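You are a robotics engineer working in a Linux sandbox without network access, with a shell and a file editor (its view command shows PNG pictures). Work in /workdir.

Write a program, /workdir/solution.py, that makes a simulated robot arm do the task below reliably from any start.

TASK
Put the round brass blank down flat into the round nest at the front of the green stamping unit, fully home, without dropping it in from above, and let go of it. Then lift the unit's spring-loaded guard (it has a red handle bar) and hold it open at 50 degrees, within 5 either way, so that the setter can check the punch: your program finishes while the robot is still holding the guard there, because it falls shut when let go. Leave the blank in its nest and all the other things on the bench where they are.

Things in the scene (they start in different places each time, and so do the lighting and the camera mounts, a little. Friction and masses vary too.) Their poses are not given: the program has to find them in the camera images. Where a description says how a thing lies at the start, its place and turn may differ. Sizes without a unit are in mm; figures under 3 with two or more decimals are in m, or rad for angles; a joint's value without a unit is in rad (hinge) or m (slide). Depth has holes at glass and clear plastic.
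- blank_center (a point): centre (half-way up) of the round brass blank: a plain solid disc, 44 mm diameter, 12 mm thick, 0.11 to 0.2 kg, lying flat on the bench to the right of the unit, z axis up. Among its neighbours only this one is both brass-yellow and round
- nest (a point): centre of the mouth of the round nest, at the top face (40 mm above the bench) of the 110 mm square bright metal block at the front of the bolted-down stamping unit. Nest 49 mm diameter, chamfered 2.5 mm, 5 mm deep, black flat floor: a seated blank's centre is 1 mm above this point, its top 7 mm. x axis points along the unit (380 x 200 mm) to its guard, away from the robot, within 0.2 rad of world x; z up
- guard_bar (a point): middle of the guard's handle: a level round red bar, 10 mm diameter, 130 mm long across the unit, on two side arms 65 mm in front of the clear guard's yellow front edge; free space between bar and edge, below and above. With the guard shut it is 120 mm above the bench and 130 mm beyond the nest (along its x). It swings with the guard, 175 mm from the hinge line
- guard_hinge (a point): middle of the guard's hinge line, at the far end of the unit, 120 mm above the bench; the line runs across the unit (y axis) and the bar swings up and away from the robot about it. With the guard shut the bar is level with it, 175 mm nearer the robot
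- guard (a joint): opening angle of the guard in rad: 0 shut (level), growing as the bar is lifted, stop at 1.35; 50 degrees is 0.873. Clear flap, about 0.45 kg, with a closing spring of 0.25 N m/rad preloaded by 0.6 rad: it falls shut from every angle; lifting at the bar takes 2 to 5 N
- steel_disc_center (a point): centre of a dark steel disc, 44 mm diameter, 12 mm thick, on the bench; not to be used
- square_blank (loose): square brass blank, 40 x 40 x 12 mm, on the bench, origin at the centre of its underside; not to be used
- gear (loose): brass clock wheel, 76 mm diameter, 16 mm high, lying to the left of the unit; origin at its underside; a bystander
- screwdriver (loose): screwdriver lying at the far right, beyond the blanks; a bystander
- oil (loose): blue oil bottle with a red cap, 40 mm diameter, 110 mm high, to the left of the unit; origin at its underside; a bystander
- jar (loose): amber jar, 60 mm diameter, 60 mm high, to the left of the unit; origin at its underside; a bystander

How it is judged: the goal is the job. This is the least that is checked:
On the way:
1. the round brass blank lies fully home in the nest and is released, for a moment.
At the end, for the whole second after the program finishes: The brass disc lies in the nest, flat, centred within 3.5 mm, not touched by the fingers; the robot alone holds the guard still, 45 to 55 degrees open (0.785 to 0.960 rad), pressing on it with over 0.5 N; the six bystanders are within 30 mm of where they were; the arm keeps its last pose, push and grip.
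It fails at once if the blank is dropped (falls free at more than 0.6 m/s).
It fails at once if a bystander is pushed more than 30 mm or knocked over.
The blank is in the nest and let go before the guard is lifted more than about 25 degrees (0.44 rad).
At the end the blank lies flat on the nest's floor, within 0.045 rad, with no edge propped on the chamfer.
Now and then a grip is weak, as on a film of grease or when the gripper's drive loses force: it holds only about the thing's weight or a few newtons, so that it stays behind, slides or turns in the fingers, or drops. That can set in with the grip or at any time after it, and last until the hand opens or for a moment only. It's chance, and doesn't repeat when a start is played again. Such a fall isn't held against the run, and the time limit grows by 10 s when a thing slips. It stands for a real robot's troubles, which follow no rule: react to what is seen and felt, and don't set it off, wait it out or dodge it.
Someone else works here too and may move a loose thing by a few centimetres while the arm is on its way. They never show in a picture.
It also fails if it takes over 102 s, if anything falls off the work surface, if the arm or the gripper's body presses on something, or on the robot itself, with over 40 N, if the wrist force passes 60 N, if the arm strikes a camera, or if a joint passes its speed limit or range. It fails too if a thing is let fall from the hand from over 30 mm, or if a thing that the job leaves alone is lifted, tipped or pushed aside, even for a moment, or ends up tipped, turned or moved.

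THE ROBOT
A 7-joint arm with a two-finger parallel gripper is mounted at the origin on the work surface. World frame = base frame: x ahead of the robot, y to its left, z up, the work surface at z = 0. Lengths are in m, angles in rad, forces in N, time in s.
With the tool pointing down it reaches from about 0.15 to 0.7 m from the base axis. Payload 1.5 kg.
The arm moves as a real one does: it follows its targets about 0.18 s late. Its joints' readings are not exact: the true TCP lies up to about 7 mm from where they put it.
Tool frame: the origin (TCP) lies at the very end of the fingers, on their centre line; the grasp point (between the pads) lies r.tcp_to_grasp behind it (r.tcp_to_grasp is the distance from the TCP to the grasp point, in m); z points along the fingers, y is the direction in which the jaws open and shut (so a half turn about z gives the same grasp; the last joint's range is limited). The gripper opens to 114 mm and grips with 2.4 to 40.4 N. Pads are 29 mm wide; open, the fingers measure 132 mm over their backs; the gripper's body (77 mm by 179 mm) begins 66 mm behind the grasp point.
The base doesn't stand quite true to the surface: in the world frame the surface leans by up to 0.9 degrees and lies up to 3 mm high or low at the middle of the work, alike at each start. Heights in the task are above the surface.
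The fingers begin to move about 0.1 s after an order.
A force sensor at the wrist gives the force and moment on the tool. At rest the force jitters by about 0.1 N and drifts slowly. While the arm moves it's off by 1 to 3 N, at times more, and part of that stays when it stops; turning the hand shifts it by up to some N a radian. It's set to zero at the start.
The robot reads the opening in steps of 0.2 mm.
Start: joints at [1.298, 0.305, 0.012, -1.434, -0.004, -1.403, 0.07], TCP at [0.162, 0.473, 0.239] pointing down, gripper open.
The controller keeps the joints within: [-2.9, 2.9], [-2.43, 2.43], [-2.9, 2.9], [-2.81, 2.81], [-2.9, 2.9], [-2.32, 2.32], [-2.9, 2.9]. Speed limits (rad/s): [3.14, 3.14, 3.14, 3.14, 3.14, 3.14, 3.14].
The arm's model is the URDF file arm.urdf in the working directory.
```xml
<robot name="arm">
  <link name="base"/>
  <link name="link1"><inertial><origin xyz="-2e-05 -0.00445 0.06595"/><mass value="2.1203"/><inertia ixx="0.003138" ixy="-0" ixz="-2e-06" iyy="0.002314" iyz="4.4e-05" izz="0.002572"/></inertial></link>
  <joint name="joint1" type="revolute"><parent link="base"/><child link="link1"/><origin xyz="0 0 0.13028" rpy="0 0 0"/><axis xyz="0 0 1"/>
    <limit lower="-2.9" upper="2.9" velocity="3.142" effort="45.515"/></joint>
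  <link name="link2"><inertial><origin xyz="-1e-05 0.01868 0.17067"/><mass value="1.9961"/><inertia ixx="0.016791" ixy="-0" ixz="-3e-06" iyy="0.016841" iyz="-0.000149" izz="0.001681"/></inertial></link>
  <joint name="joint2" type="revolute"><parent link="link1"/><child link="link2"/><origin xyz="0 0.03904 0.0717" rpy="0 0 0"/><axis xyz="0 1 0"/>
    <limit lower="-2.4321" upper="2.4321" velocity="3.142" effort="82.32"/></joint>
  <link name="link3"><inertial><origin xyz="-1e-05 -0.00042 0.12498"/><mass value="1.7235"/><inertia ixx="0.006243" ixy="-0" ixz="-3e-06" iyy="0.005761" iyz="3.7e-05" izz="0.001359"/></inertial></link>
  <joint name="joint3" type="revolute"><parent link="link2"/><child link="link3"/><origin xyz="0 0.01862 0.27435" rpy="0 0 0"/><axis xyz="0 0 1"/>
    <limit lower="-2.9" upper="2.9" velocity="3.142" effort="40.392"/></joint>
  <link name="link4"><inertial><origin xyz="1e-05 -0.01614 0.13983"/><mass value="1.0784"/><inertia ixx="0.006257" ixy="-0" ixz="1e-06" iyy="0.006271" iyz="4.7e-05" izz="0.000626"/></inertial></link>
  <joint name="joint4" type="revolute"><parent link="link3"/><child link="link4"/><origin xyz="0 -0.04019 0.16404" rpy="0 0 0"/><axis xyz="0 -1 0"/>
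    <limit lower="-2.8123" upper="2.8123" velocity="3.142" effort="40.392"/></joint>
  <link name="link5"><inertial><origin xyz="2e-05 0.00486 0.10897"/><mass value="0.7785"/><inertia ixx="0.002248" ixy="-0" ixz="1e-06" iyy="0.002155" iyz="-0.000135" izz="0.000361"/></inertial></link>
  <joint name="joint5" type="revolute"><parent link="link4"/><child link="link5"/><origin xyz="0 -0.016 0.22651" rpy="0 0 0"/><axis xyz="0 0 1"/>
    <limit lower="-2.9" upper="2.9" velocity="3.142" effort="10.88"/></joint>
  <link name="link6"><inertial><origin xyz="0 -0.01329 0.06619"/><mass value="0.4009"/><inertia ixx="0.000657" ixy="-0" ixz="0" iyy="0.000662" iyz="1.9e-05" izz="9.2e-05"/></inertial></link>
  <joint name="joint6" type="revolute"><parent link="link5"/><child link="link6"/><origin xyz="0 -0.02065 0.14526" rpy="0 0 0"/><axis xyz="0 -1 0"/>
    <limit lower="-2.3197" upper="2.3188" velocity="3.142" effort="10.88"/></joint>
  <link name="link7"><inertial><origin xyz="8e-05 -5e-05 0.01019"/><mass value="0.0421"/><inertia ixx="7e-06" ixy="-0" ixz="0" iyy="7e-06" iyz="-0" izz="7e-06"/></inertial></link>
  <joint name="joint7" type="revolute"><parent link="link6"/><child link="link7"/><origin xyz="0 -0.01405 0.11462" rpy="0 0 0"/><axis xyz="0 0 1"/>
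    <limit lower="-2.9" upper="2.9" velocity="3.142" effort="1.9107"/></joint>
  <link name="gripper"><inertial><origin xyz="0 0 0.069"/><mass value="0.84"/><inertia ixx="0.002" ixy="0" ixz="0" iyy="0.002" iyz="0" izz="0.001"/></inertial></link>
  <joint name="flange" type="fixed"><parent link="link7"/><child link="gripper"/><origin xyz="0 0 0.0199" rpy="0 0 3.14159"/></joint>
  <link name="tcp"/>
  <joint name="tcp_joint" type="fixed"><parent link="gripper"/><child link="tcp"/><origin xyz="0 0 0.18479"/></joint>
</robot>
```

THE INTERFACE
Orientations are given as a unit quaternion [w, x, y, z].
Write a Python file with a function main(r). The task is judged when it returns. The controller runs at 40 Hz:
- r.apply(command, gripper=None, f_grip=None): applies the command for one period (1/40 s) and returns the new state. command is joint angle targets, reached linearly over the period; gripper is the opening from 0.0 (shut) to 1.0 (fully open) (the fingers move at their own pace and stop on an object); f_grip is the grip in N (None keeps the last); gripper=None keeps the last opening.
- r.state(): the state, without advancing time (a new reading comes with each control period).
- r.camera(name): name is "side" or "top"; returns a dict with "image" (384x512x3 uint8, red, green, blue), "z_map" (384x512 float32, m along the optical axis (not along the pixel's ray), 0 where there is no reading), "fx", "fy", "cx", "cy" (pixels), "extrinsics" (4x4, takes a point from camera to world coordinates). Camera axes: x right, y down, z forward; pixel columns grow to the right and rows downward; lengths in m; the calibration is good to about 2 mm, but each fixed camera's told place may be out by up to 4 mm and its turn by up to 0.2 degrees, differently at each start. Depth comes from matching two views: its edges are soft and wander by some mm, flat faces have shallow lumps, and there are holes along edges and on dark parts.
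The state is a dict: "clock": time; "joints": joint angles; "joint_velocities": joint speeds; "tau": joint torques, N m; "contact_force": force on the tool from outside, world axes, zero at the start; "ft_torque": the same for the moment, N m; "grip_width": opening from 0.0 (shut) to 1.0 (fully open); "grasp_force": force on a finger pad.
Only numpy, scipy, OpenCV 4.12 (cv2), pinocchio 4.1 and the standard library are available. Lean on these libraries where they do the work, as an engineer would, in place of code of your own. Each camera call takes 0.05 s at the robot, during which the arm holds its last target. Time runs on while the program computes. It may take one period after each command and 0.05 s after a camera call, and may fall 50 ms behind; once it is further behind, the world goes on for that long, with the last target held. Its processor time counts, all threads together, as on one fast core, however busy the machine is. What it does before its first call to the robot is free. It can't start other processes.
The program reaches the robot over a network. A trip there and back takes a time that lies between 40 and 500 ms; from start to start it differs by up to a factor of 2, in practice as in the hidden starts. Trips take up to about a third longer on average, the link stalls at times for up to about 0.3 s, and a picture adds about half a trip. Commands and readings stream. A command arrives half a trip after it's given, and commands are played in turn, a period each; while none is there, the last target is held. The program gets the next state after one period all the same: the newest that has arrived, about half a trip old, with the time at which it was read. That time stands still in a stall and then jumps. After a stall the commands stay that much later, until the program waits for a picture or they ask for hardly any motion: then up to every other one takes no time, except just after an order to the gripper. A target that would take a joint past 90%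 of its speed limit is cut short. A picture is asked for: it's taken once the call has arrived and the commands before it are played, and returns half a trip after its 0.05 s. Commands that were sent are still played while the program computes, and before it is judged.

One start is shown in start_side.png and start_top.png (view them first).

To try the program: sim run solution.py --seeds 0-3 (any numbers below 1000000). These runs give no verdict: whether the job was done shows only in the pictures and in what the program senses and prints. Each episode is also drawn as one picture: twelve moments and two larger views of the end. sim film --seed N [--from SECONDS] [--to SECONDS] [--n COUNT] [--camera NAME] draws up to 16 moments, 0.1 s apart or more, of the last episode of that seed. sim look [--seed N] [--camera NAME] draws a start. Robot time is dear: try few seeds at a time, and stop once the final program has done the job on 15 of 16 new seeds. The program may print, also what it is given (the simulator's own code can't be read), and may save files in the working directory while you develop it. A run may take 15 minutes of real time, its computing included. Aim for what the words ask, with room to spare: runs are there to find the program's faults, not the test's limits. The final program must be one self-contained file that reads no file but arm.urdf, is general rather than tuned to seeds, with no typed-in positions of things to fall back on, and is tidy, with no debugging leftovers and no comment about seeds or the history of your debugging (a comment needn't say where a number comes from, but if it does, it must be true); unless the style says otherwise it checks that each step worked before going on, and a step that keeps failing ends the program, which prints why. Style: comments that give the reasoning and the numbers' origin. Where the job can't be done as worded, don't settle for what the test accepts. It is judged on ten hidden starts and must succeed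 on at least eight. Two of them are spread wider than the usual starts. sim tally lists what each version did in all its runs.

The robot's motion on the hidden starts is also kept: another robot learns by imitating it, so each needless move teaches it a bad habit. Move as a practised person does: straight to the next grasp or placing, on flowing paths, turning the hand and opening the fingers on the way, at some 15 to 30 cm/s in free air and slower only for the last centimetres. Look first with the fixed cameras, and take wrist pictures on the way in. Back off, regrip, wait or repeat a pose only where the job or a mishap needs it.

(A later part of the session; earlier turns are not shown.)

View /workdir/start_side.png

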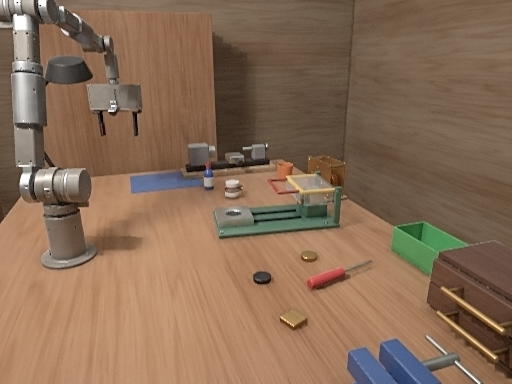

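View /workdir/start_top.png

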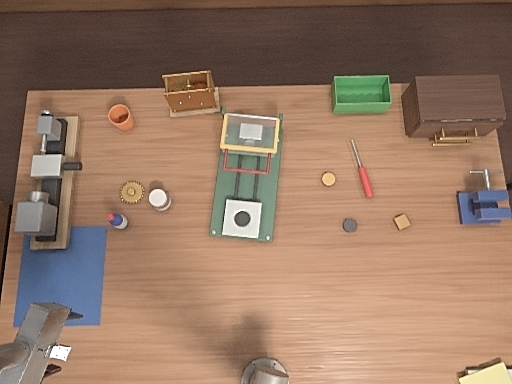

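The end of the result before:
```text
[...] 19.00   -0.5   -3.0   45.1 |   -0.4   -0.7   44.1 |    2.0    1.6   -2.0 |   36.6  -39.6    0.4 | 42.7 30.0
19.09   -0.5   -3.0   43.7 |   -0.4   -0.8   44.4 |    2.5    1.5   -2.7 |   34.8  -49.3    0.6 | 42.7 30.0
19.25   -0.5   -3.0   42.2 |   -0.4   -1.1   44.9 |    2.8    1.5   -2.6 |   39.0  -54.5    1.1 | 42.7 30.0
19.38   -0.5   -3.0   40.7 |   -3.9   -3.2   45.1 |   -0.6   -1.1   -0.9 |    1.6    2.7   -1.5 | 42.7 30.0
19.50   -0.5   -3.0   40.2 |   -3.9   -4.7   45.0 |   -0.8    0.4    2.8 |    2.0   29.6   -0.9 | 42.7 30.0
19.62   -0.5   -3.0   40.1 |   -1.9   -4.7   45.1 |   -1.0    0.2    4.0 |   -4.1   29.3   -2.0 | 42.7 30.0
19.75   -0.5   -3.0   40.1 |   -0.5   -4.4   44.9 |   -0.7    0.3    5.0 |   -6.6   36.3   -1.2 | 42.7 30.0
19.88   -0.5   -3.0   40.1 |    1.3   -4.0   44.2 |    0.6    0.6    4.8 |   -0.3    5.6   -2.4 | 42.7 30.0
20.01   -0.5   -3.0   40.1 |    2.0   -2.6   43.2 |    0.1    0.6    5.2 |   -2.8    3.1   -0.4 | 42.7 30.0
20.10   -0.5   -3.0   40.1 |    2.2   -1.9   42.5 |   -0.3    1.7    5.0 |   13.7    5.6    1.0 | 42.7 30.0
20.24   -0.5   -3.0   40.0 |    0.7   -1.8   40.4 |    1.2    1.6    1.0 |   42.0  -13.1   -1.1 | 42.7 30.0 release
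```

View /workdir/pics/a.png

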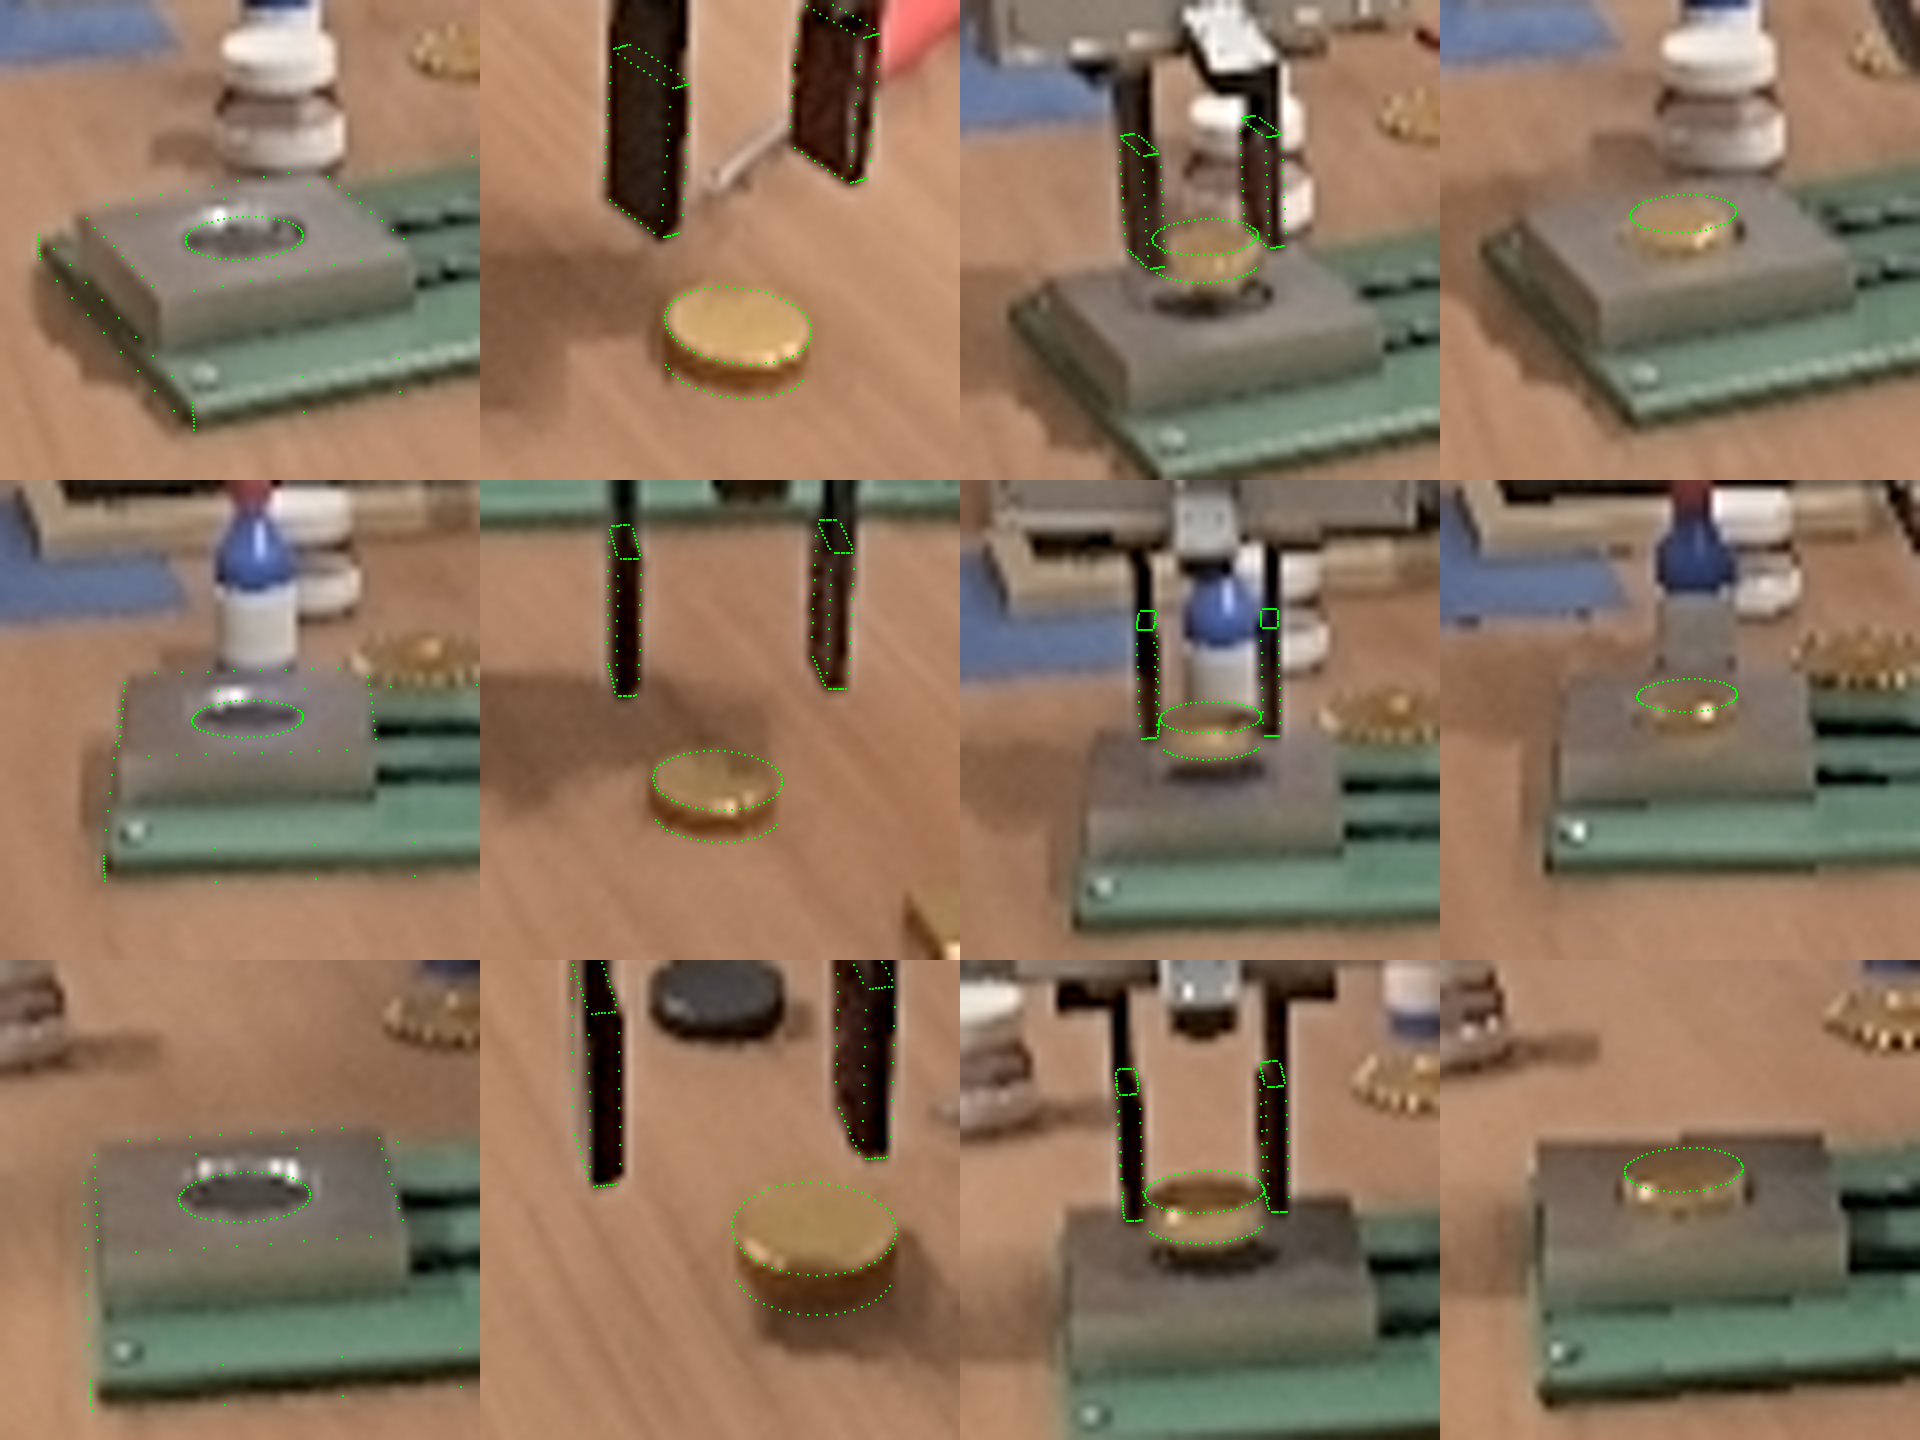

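```bash
cd /workdir; mkdir -p data/old; mv data/r_*.pkl data/old/; cat > dev/cal2.py <<'E'
import sys;sys.path.insert(0,'/workdir/dev');sys.dont_write_bytecode=True
import rec,numpy as np
from rec import S
def go(R):
    j=S.Job(R);R.job=j;a=j.arm;j.survey();R.extra=E={'hands':[]}
    m=j.measure_hand
    def mh():
        m();E['hands'].append((len(R.pics)-1,a.error.copy(),tuple(a.hand)));a.picture('top');a.picture('side')
    j.measure_hand=mh
    ih=j.pick();E['blank']=tuple(j.blank);E['ih']=ih;E['grasp']=tuple(a.hand);home=j.carry(ih);E['home']=home;j.seat(home);j.release();a.wait(.15);E['rel']=tuple(a.hand)
    j.blank=None;j.search_from_above()
def main(r):rec.run(r,go)
E
sim run dev/cal2.py --seeds 9,11,12,14,15,21,22,23 | grep -v -e drawn -e printed
```

```text
seed 9: ran (17.77 s, 0.15 s of it while the program computed)
  peaks (forces smoothed over 0.04 s; joint_speed as a share of its limit): {'wrist_N': 10.1, 'joint_speed': 0.38}; upsets: ['blank was moved 22 mm at 3.9 s']
      0.9 survey [ 401.7 -225.3    0. ] unit [420.2  53.6   0. ] 0.11 1
      5.1 measure_hand [-2.4  6.8  1. ]
      7.6 pick [ 0.2 -0.   6.7] yaw 0.1 w 42.7 F 30.0
     10.2 measure_hand [-5.5  7.3  0.1]
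     13.5 seat True [ 0.5 -0.  -1.3] gf 30.0
     16.3 survey [418.9  54.8  34.6] unit [420.2  53.6   0. ] 0.11 2
    rec 45904
seed 11: ran (18.09 s, 0.19 s of it while the program computed)
  peaks (forces smoothed over 0.04 s; joint_speed as a share of its limit): {'wrist_N': 4.87, 'joint_speed': 0.38}
      0.7 survey [ 390.9 -459.2    0. ] unit [403.4 135.8   0. ] -0.19 1
      5.8 measure_hand [0.9 3.1 1. ]
      8.1 pick [-0.1  0.   6.8] yaw -0.2 w 42.7 F 30.0
     11.6 measure_hand [-3.7  7.3  1.7]
     13.9 seat True [ 0.7  2.  -0.4] gf 30.0
     16.6 survey [402.6 133.2  35.7] unit [403.4 135.8   0. ] -0.19 1
    rec 34455
seed 12: ran (17.29 s, 0.2 s of it while the program computed)
  peaks (forces smoothed over 0.04 s; joint_speed as a share of its limit): {'wrist_N': 5.24, 'joint_speed': 0.32}
      0.8 survey [ 446.9 -301.5    0. ] unit [374.  211.2   0. ] -0.13 1
      5.4 measure_hand [-1.2  4.3  0.5]
      7.6 pick [ 0.  -0.   6.7] yaw -0.15 w 42.7 F 30.0
     10.9 measure_hand [-6.3  4.8 -0.1]
     13.1 seat True [-0.1  1.7  0.5] gf 30.0
     15.8 survey [374.  208.9  33.9] unit [374.  211.2   0. ] -0.13 1
    rec 05530
seed 14: ran (21.92 s, 0.12 s of it while the program computed)
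  peaks (forces smoothed over 0.04 s; joint_speed as a share of its limit): {'wrist_N': 18.07, 'joint_speed': 0.32}
      1.0 survey [ 613.9 -337.7    0. ] unit [421.6 116.4   0. ] 0.15 1
      6.1 measure_hand [-3.4 -3.4  1.2]
      8.7 pick [0.5 0.  6.8] yaw 0.14 w 42.9 F 30.0
     12.2 measure_hand [-4.7  4.9  1.1]
    stuck 2.8 mm above the floor: stepping aside
     17.5 seat False [0.2 0.  2.8] gf 30.1
     20.3 survey [421.6 114.5  34.6] unit [421.6 116.4   0. ] 0.15 1
    rec 06823
seed 15: ran (16.82 s, 0.11 s of it while the program computed)
  peaks (forces smoothed over 0.04 s; joint_speed as a share of its limit): {'wrist_N': 6.25, 'joint_speed': 0.27}
      0.8 survey [ 539.8 -168.6    0. ] unit [445.  207.5   0. ] -0.18 1
      4.9 measure_hand [ 0.4  1.2 -0.9]
      7.4 pick [-0.  -0.   6.6] yaw -0.2 w 42.5 F 30.0
     10.3 measure_hand [-2.7  1.8 -0.5]
     12.5 seat True [-0.5  1.  -0. ] gf 30.0
     15.4 survey [444.2 204.3  35.1] unit [445.  207.5   0. ] -0.18 1
    rec 96421
seed 21: stopped at 6.79 s: the program stopped with an error, or used up its computing time (6.79 s, 0.07 s of it while the program computed)
  peaks (forces smoothed over 0.04 s; joint_speed as a share of its limit): {'wrist_N': 1.26, 'joint_speed': 0.34}
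    Traceback (most recent call last):
      File "/workdir/dev/cal2.py", line 12, in main
        def main(r):rec.run(r,go)
                    ~~~~~~~^^^^^^
      File "/workdir/dev/rec.py", line 36, in run
        try:main(R)
            ~~~~^^^
      File "/workdir/dev/cal2.py", line 10, in go
        ih=j.pick();E['blank']=tuple(j.blank);E['ih']=ih;E['grasp']=tuple(a.hand);home=j.carry(ih);E['home']=home;j.seat(home);j.release();a.wait(.15);E['rel']=tuple(a.hand)
      File "/workdir/dev/rec.py", line 20, in g
        R.marks.append((name,len(R.log)));o=f(*a,**k)
                                            ~^^^^^^^^
      File "/workdir/solution.py", line 662, in pick
        raise Mishap("the blank is not where it was")
    solution.Mishap: the blank is not where it was
      0.8 survey [ 464.1 -485.1    0. ] unit [463.9 145.4   0. ] -0.16 1
      5.8 measure_hand [-2.2 -1.8 -0.2]
    rec 73264
seed 22: ran (22.25 s, 0.14 s of it while the program computed)
  peaks (forces smoothed over 0.04 s; joint_speed as a share of its limit): {'wrist_N': 15.69, 'joint_speed': 0.32}
      1.0 survey [ 584.4 -380.2    0. ] unit [454.5  88.3   0. ] 0.07 1
      6.4 measure_hand [-1.4  0.   1.2]
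      9.1 pick [-0.3  0.   6.7] yaw 0.05 w 42.7 F 30.0
     12.6 measure_hand [-2.1  5.9  1.9]
    stuck 1.7 mm above the floor: stepping aside
     17.8 seat True [-0.8  1.1 -0.4] gf 30.0
     20.7 survey [453.9  86.2  35.7] unit [454.5  88.3   0. ] 0.07 1
    rec 75425
seed 23: ran (21.92 s, 0.15 s of it while the program computed)
  peaks (forces smoothed over 0.04 s; joint_speed as a share of its limit): {'wrist_N': 23.65, 'joint_speed': 0.46}; upsets: ['blank was moved 27 mm at 4.0 s']
      0.9 survey [ 470.9 -343.2    0. ] unit [443.6  32.6   0. ] -0.15 1
      5.7 measure_hand [-2.2  1.1 -1.7]
    things have moved: lining up again
      8.8 measure_hand [0.1 1.5 4. ]
     11.3 pick [-0.4 -0.   6.9] yaw -1.3 w 43.1 F 30.0
     14.2 measure_hand [-4.3  3.6 -0.7]
     17.6 seat True [ 0.2  0.1 -1.3] gf 30.8
     20.4 survey [442.9  32.4  34.4] unit [443.6  32.6   0. ] -0.15 1
    rec 83883
8 run
```

```bash
cd /workdir; cat > dev/c1.py <<'E'
import sys,pickle,glob;sys.path.insert(0,'.');from solution import *
np.set_printoptions(precision=1,suppress=True,linewidth=200)
def crop(v,c,sz,out,k=4):
    uv=v.project(c).astype(int);I=np.pad(v.image,((sz,sz),(sz,sz),(0,0)))
    im=cv2.resize(I[uv[1]:uv[1]+2*sz,uv[0]:uv[0]+2*sz,::-1],None,fx=k,fy=k,interpolation=cv2.INTER_CUBIC)
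    for q in v.project(out).reshape(-1,2):
        x,y=((q-uv+sz+.5)*k).astype(int)
        if 0<x<2*sz*k and 0<y<2*sz*k:im[y:y+2,x:x+2]=(0,255,0)
    return im
if __name__=='__main__':
  ims=[]
  for f in sorted(glob.glob('data/r_*.pkl')):
    d=pickle.load(open(f,'rb'));t0=View(d['pics'][0][1]);ut=find_unit(t0);u=Pose(*d['unit'])
    for i,e,h in d['extra']['hands']:
        h=Pose(h[0]-(u.pos-ut.pos),h[1]);v=View(d['pics'][i+1][1],t0.plane)
        ims.append(crop(v,h.pos+.15*Z,50,to_bench(h,box_outline(HOUSING,to_local(h,v.eye)))))
    if '73264' in f:v=View(d['pics'][2][1]);ims.append(crop(v,h.pos,50,h.pos[None]));print([(p.mean(0),len(p)) for p in brass_patches(v,u,True)])
    if '83883' in f:v=View(d['pics'][5][1]);h=Pose(*d['extra']['hands'][1][2]);ims.append(crop(v,h.pos+.08*Z,50,to_bench(h,box_outline(HOUSING,to_local(h,v.eye)))))
  while len(ims)%5:ims.append(0*ims[0])
  cv2.imwrite('pics/a.png',np.vstack([np.hstack(ims[i:i+5]) for i in range(0,len(ims),5)]))
E
python3 dev/c1.py; ls data/r_*
```

View /workdir/pics/a.png

```text
[(array([ 0.5, -0.5,  0. ], dtype=float32), 303), (array([ 0.4, -0.3,  0. ], dtype=float32), 182)]
data/r_05530.pkl
data/r_06823.pkl
data/r_34455.pkl
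data/r_45904.pkl
data/r_73264.pkl
data/r_75425.pkl
data/r_83883.pkl
data/r_96421.pkl
```

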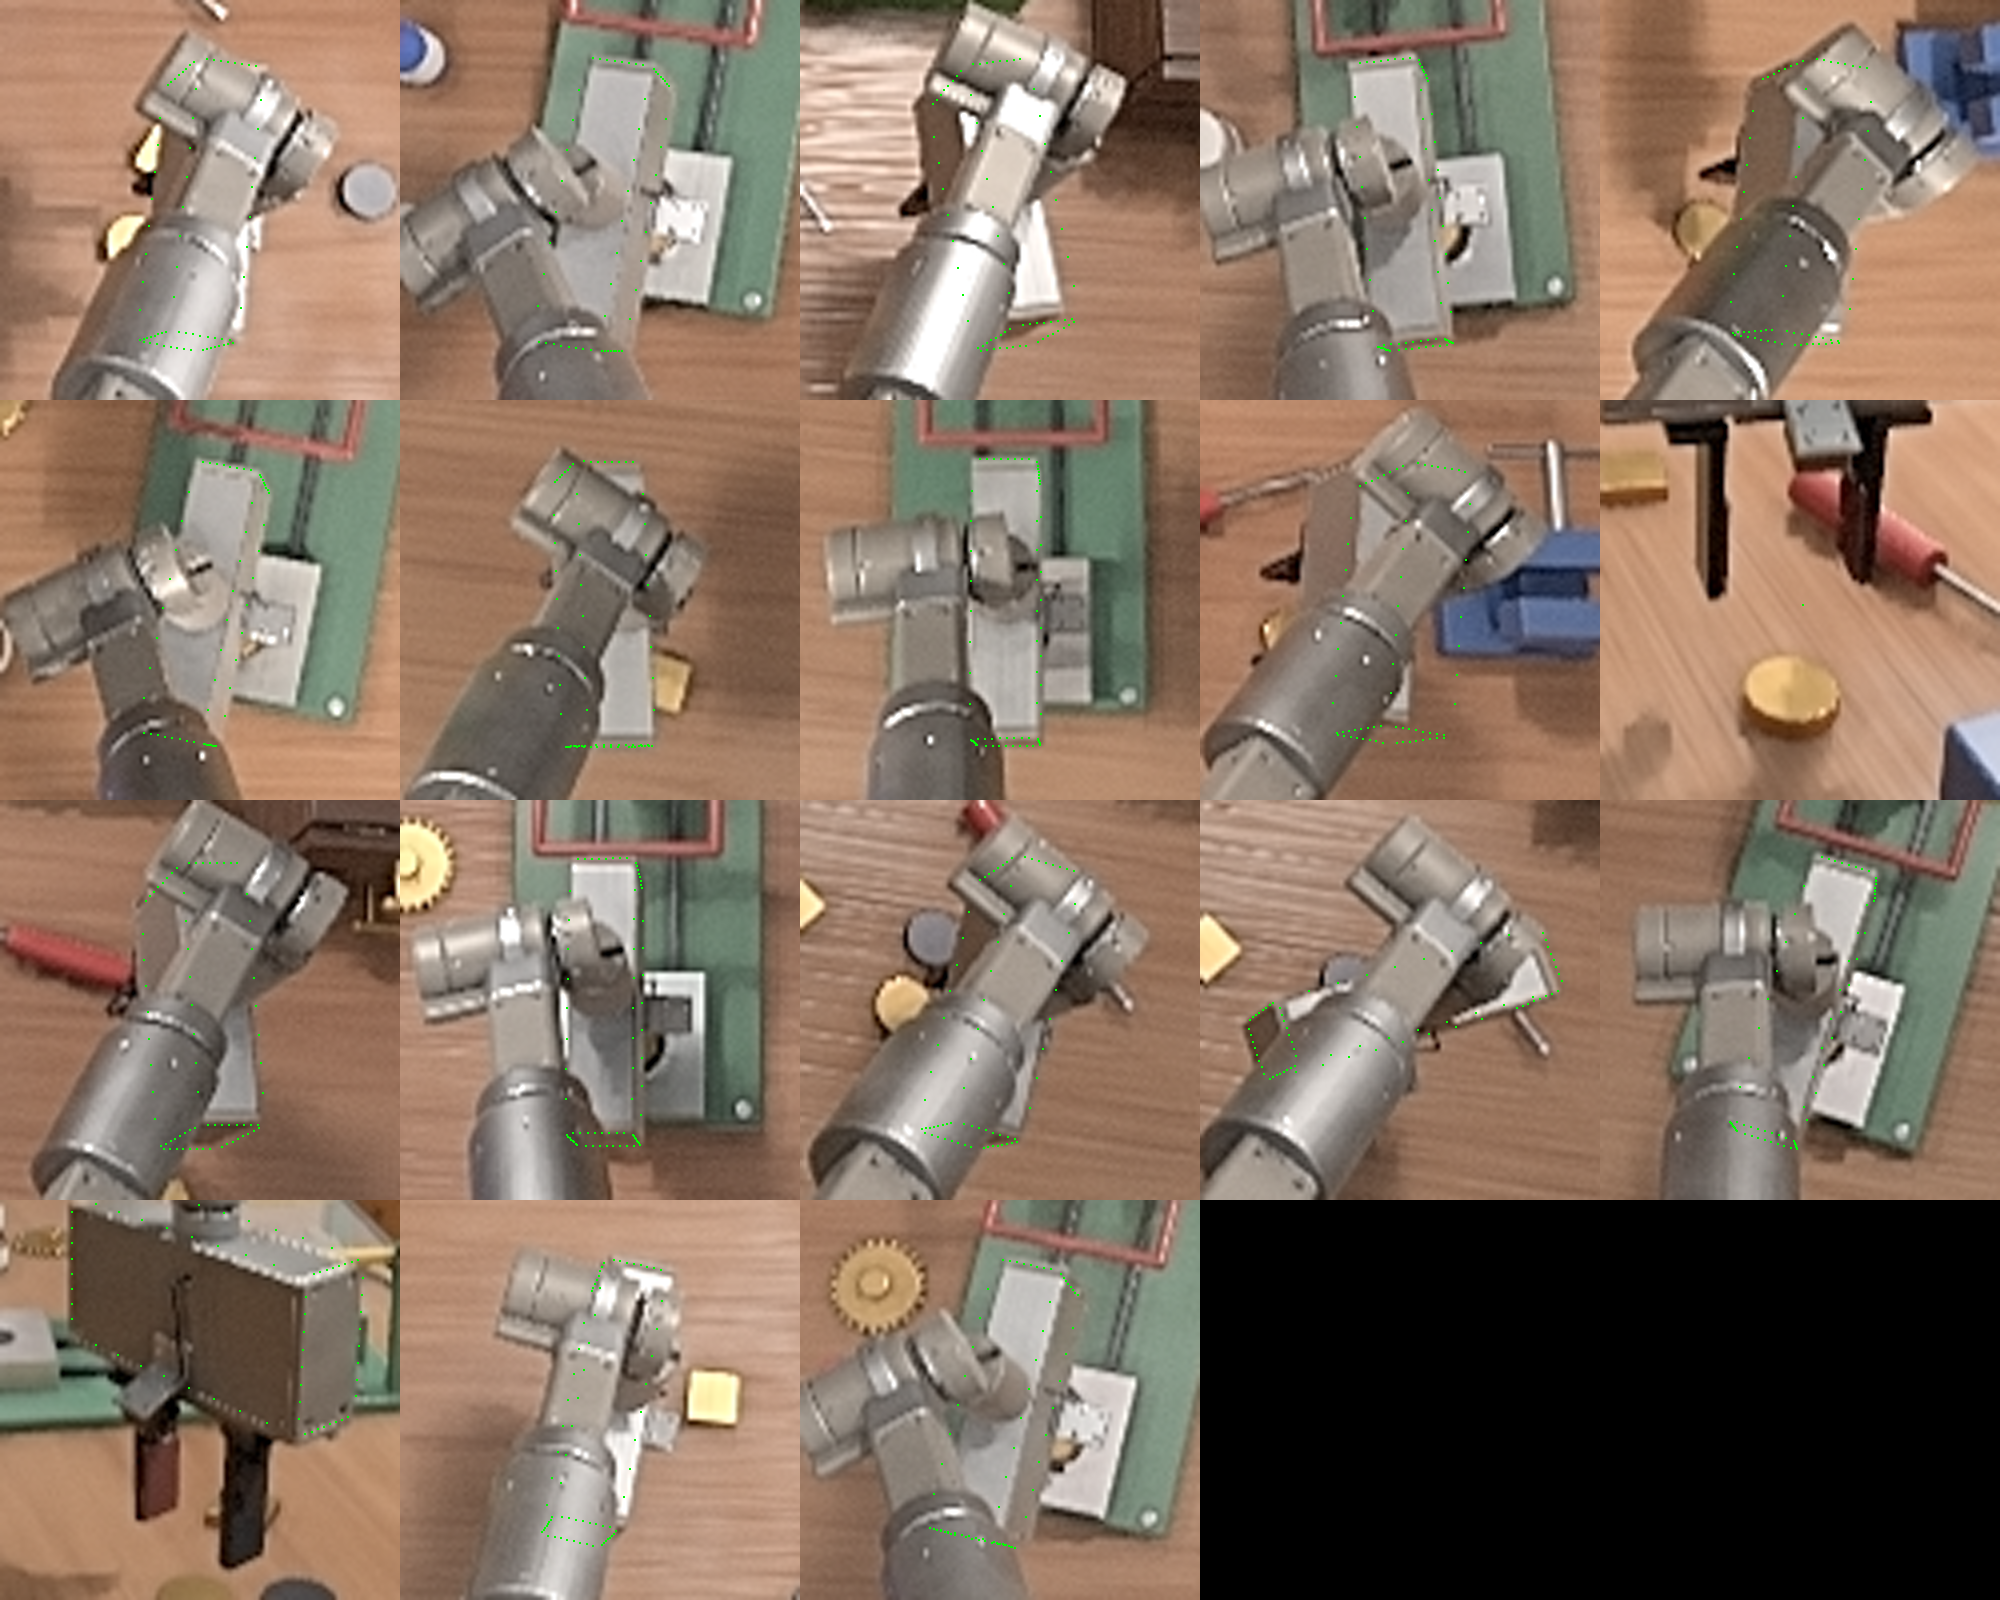

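```bash
cd /workdir; cat > dev/c2.py <<'E'
import sys,pickle,glob;sys.path.insert(0,'.');from solution import *
np.set_printoptions(precision=1,suppress=True,linewidth=200,sign=' ')
z=HOUSING[0,2]
for f in sorted(glob.glob('data/r_*.pkl')):
    d=pickle.load(open(f,'rb'));E=d['extra']
    if 'rel' not in E:continue
    t0=View(d['pics'][0][1]);ut=find_unit(t0);u=Pose(*d['unit']);s0=View(d['pics'][1][1]);t2s=u.pos-ut.pos
    i,e,h=E['hands'][-1];h=Pose(*h);ht=Pose(h.pos-t2s,h.rot);v=View(d['pics'][i+1][1],t0.plane)
    g=np.arange(-.008,.0081,.0001);o=[]
    for x in(-.021,.021):
        Ed=np.array([edge([x,.035,z],[x,.085,z])]);o.append(g[v.contrast(to_bench(ht,Ed)[None]+g[:,None,None,None]*ht.rot[:,0]).argmax()])
    Ed=np.array([edge([-.021,.089,z],[.021,.089,z])]);o.append(g[v.contrast(to_bench(ht,Ed)[None]+g[:,None,None,None]*ht.rot[:,1]).argmax()])
    Q=to_local(ht,v.points[v.valid]);m=(abs(Q[:,2]-z)<.012)&(Q[:,1]>.04)&(Q[:,1]<.08)&(abs(Q[:,0])<.035);o+=[Q[m,0].mean(),-np.median(Q[m,2]-z)]
    off=offset_in_nest(View(d['pics'][-1][1],t0.plane),ut,.047);rel=E['rel'][0]-E['home']
    e2=[hand_error(View(d['pics'][i+2][1],s0.plane),Pose(*h),d['pics'][i][2]['grip_width']*.114)[1] for i,_,h in E['hands'][-2:]]
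    i,_,h=E['hands'][-2];h=Pose(*h);v=View(d['pics'][i][1],s0.plane);Q=to_local(h,v.points[v.valid]);m=(abs(Q[:,0]+.021)<.012)&(abs(Q[:,1])>.03)&(abs(Q[:,1])<.08)&(abs(Q[:,2]+.14)<.032);w1=np.linalg.lstsq(np.c_[Q[m,1:],np.ones(m.sum())],Q[m,0],rcond=None)[0]
    i,_,h=E['hands'][-1];h=Pose(*h);v=View(d['pics'][i][1],s0.plane);Q=to_local(h,v.points[v.valid]);m=(abs(Q[:,0]+.021)<.012)&(abs(Q[:,1])>.03)&(abs(Q[:,1])<.08)&(abs(Q[:,2]+.14)<.032);w2=np.linalg.lstsq(np.c_[Q[m,1:],np.ones(m.sum())],Q[m,0],rcond=None)[0]
    print(f[7:12],'ny %3d'%(u.pos[1]*1e3),'top hand: edges y,y,x; depth y,z',np.array(o)*1e3,'aim err',(off-rel)[:2]*1e3,'off',off[:2]*1e3,'2nd side',np.array(e2)*1e3,'slopes',w1[:2]*1e3,w2[:2]*1e3)
# bench residual structure
ims=[]
for k in('06823','96421','73264'):
    d=pickle.load(open('data/r_%s.pkl'%k,'rb'));row=[];pl=View(d['pics'][1][1]).plane
    for p in [p for p in d['pics'] if p[0]=='side'][:3]:
        v=View(p[1],pl);h=v.points[...,2];m=(v.valid&(abs(h)<.006)).astype('f4');H=cv2.GaussianBlur(h*m,(0,0),8)/np.maximum(cv2.GaussianBlur(m,(0,0),8),1e-3)
        im=cv2.applyColorMap(np.clip((H+.002)/.004*255,0,255).astype('u1'),cv2.COLORMAP_TURBO);im[m==0]=0;row.append(im[150:])
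    ims.append(np.hstack(row))
cv2.imwrite('pics/a.png',np.vstack(ims))
E
python3 dev/c2.py
```

View /workdir/pics/a.png

```text
05530 ny 211 top hand: edges y,y,x; depth y,z [-2.7 -5.1  2.5 -7.5  0.5] aim err [-0.5 -3.8] off [-0.2 -2.5] 2nd side [ 0.9 -1.6] slopes [ 5.1  7. ] [  8.8  15.5]
06823 ny 116 top hand: edges y,y,x; depth y,z [-5.1  1.   2.5 -2.7 -0.4] aim err [-0.2 -2. ] off [ 0.1 -2. ] 2nd side [ 6.7 -0. ] slopes [11.9 -0.3] [ 10.5   8.5]
34455 ny 135 top hand: edges y,y,x; depth y,z [ 1.5 -0.2  1.1 -2.1  0.4] aim err [-1.8 -3.3] off [-0.7 -2.5] 2nd side [ 1.3  0.3] slopes [ 5.1  5.2] [ 15.  -14.9]
45904 ny  53 top hand: edges y,y,x; depth y,z [-2.3 -0.6  0.9 -4.3  0.9] aim err [-1.9  1.2] off [-1.4  1.2] 2nd side [ 0.3 -0.1] slopes [11.8 -7.5] [ 12.1   3.2]
75425 ny  88 top hand: edges y,y,x; depth y,z [-1.2 -1.9 -4.2 -7.  -0.3] aim err [ 0.4 -3.2] off [-0.5 -2. ] 2nd side [ 3.1 -0.6] slopes [-0.4 13.9] [ 2.1 -9.3]
83883 ny  32 top hand: edges y,y,x; depth y,z [-0.1 -1.7  1.8 -4.9  0.1] aim err [-1.  -0.4] off [-0.8 -0.3] 2nd side [ 0.6  0.1] slopes [ 12.3  25.6] [  3.6  14.9]
96421 ny 207 top hand: edges y,y,x; depth y,z [-5.5 -7.3 -5.  -8.8  0.8] aim err [-0.4 -4.2] off [-0.8 -3.2] 2nd side [ 0.4 -0.7] slopes [ 9.8 -3.8] [ 0.4 -5.1]
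```

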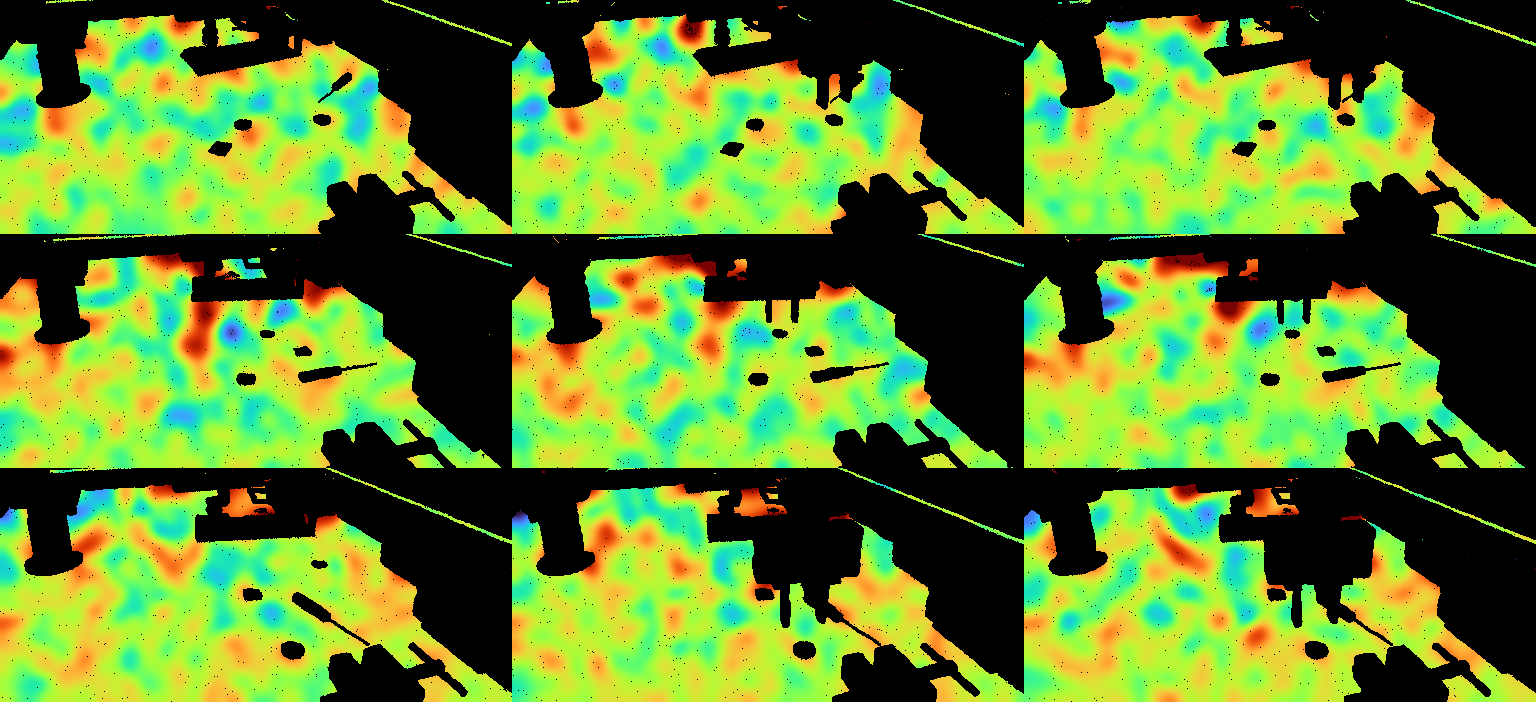

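```bash
cd /workdir; cat > dev/c3.py <<'E'
import sys,pickle,glob;sys.path.insert(0,'.');from solution import *
np.set_printoptions(precision=1,suppress=True,linewidth=220,sign=' ')
for f in sorted(glob.glob('data/r_*.pkl')):
    d=pickle.load(open(f,'rb'));E=d['extra'];s0=View(d['pics'][1][1])
    class R:
        def state(_):return d['log'][0][2]
    a=Arm(R());a.base=Pose(*d['base'])
    for i,e,h in E['hands']:
        k=d['pics'][i][3];T=a.kinematics(d['log'][k-1][0]);r=lambda s:(a.kinematics(s['joints']).pos-T.pos)*1e3;o=[]
        for j in(i,i+2):
            v=View(d['pics'][j][1],s0.plane);w=d['pics'][j][2]['grip_width']*.114;e1=hand_error(v,T,w);e2=e1+hand_error(v,Pose(T.pos+e1,T.rot),w);e3=e2+hand_error(v,Pose(T.pos+e2,T.rot),w);o+=[e1*1e3,e3*1e3]
        print(f[7:12],'res',r(d['log'][k-1][2]),r(d['pics'][i][2]),r(d['pics'][i+2][2]),'used',e*1e3,'| pic1',o[0],o[1],'pic2',o[2],o[3])
E
python3 dev/c3.py
```

```text
05530 res [-0. -0.  6.] [ 0.3  0.2  0.4] [ 0.1  0.2 -0. ] used [-1.2  4.3  0.5] | pic1 [-0.5  5.   1.5] [-0.5  5.   1.6] pic2 [-0.4  5.5  0.3] [-0.4  5.5  0.3]
05530 res [-0.3 -3.2  4.2] [ 0.2 -0.4  0.1] [ 0.3 -0.5 -0. ] used [-6.3  4.8 -0.1] | pic1 [-6.   3.9  0.6] [-6.   4.   0.7] pic2 [-5.7  2.8  0.2] [-5.7  2.8  0.2]
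06823 res [-1.8  0.3  5. ] [ 1.3  2.2  0.1] [-0. -0. -0.] used [-3.4 -3.4  1.2] | pic1 [ 2.3  6.3  1.7] [ 2.3  6.3  1.6] pic2 [ 1.9  5.5  0.8] [ 1.8  5.5  0.9]
06823 res [ 2.7 -0.8  4.8] [ 0.1 -0.2  0.1] [-0. -0. -0.] used [-4.7  4.9  1.1] | pic1 [-4.1  4.   1.5] [-4.1  4.   1.5] pic2 [-4.   4.7  0.7] [-4.   4.6  0.5]
34455 res [-1.   1.3  4.8] [ 1.   0.8  0.3] [ 0. -0.  0.] used [ 0.9  3.1  1. ] | pic1 [ 4.2  5.7  1.9] [ 4.2  5.7  2.1] pic2 [ 4.   5.3  1.2] [ 4.   5.2  1. ]
34455 res [ 0.1 -2.7  4.7] [ 0.2 -0.4  0.2] [ 0.1  0.  -0. ] used [-3.7  7.3  1.7] | pic1 [-3.5  6.3  2.1] [-3.5  6.3  2.1] pic2 [-3.7  7.4  1.5] [-3.7  7.6  1.3]
45904 res [ 0.5 -0.   5.9] [ 0.2  0.1  0.2] [-0. -0. -0.] used [-2.4  6.8  1. ] | pic1 [-1.8  7.3  1.4] [-1.8  7.3  1.4] pic2 [-1.8  7.2  0.7] [-1.8  7.1  0.9]
45904 res [ 0.3 -0.9  4.3] [ 0.2 -0.2  0.2] [ 0.  0.  0.] used [-5.5  7.3  0.1] | pic1 [-5.1  6.9  0.4] [-5.1  6.7  0.6] pic2 [-5.4  7.1  0.1] [-5.4  7.1 -0. ]
73264 res [-1.5  1.3  5.6] [ 1.5  1.3  0.4] [ 0.  -0.1 -0. ] used [-2.2 -1.8 -0.2] | pic1 [ 2.5  2.4  1.1] [ 2.1  2.5  1.2] pic2 [ 1.9  2.1 -0.1] [ 2.   2.2 -0.2]
75425 res [-1.8  0.6  5.1] [ 0.9  1.   0.2] [ 0.1 -0.1  0.1] used [-1.4  0.   1.2] | pic1 [ 2.4  4.9  2.1] [ 2.4  5.   2.2] pic2 [ 2.   4.2  1.6] [ 1.9  4.2  1.6]
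75425 res [ 2.5 -1.3  4.6] [ 0.1 -0.3  0.1] [ 0. -0. -0.] used [-2.1  5.9  1.9] | pic1 [-1.3  5.   2. ] [-1.3  5.   2. ] pic2 [-1.7  5.1  2.1] [-1.8  5.   2.1]
83883 res [ 0.2 -0.   5.3] [ 0.8  0.7  0.3] [ 0.  0. -0.] used [-2.2  1.1 -1.7] | pic1 [ 0.8  3.7 -0.5] [ 0.8  3.7 -0.5] pic2 [ 0.   3.7 -1.4] [-0.   3.7 -1.5]
83883 res [-5.4 -1.9 -1.1] [-0.4  0.6 -2. ] [ 0.  -0.1  0.1] used [ 0.1  1.5  4. ] | pic1 [-0.4  4.8 -3.3] [-0.1  4.2 -3.1] pic2 [-0.3  2.7 -0.7] [-0.3  2.7 -0.7]
83883 res [ 1.6 -2.1  5.2] [ 0.2 -0.3  0.2] [ 0. -0. -0.] used [-4.3  3.6 -0.7] | pic1 [-3.9  2.8  0.1] [-3.9  2.8 -0.1] pic2 [-3.8  3.3 -1. ] [-3.8  3.3 -1. ]
96421 res [-0.1 -0.4  5.6] [ 0.2  0.1  0.3] [-0.  0. -0.] used [ 0.4  1.2 -0.9] | pic1 [ 1.   1.6  0.2] [ 1.   1.6  0.3] pic2 [ 1.   1.6 -0.8] [ 1.   1.6 -0.7]
96421 res [ 2.7  1.6  5.1] [ 0.4 -0.3  0.3] [ 0. -0.  0.] used [-2.7  1.8 -0.5] | pic1 [-1.5  0.9  0.2] [-1.5  0.9  0.3] pic2 [-1.9  0.7 -0.3] [-1.9  0.8 -0.2]
```

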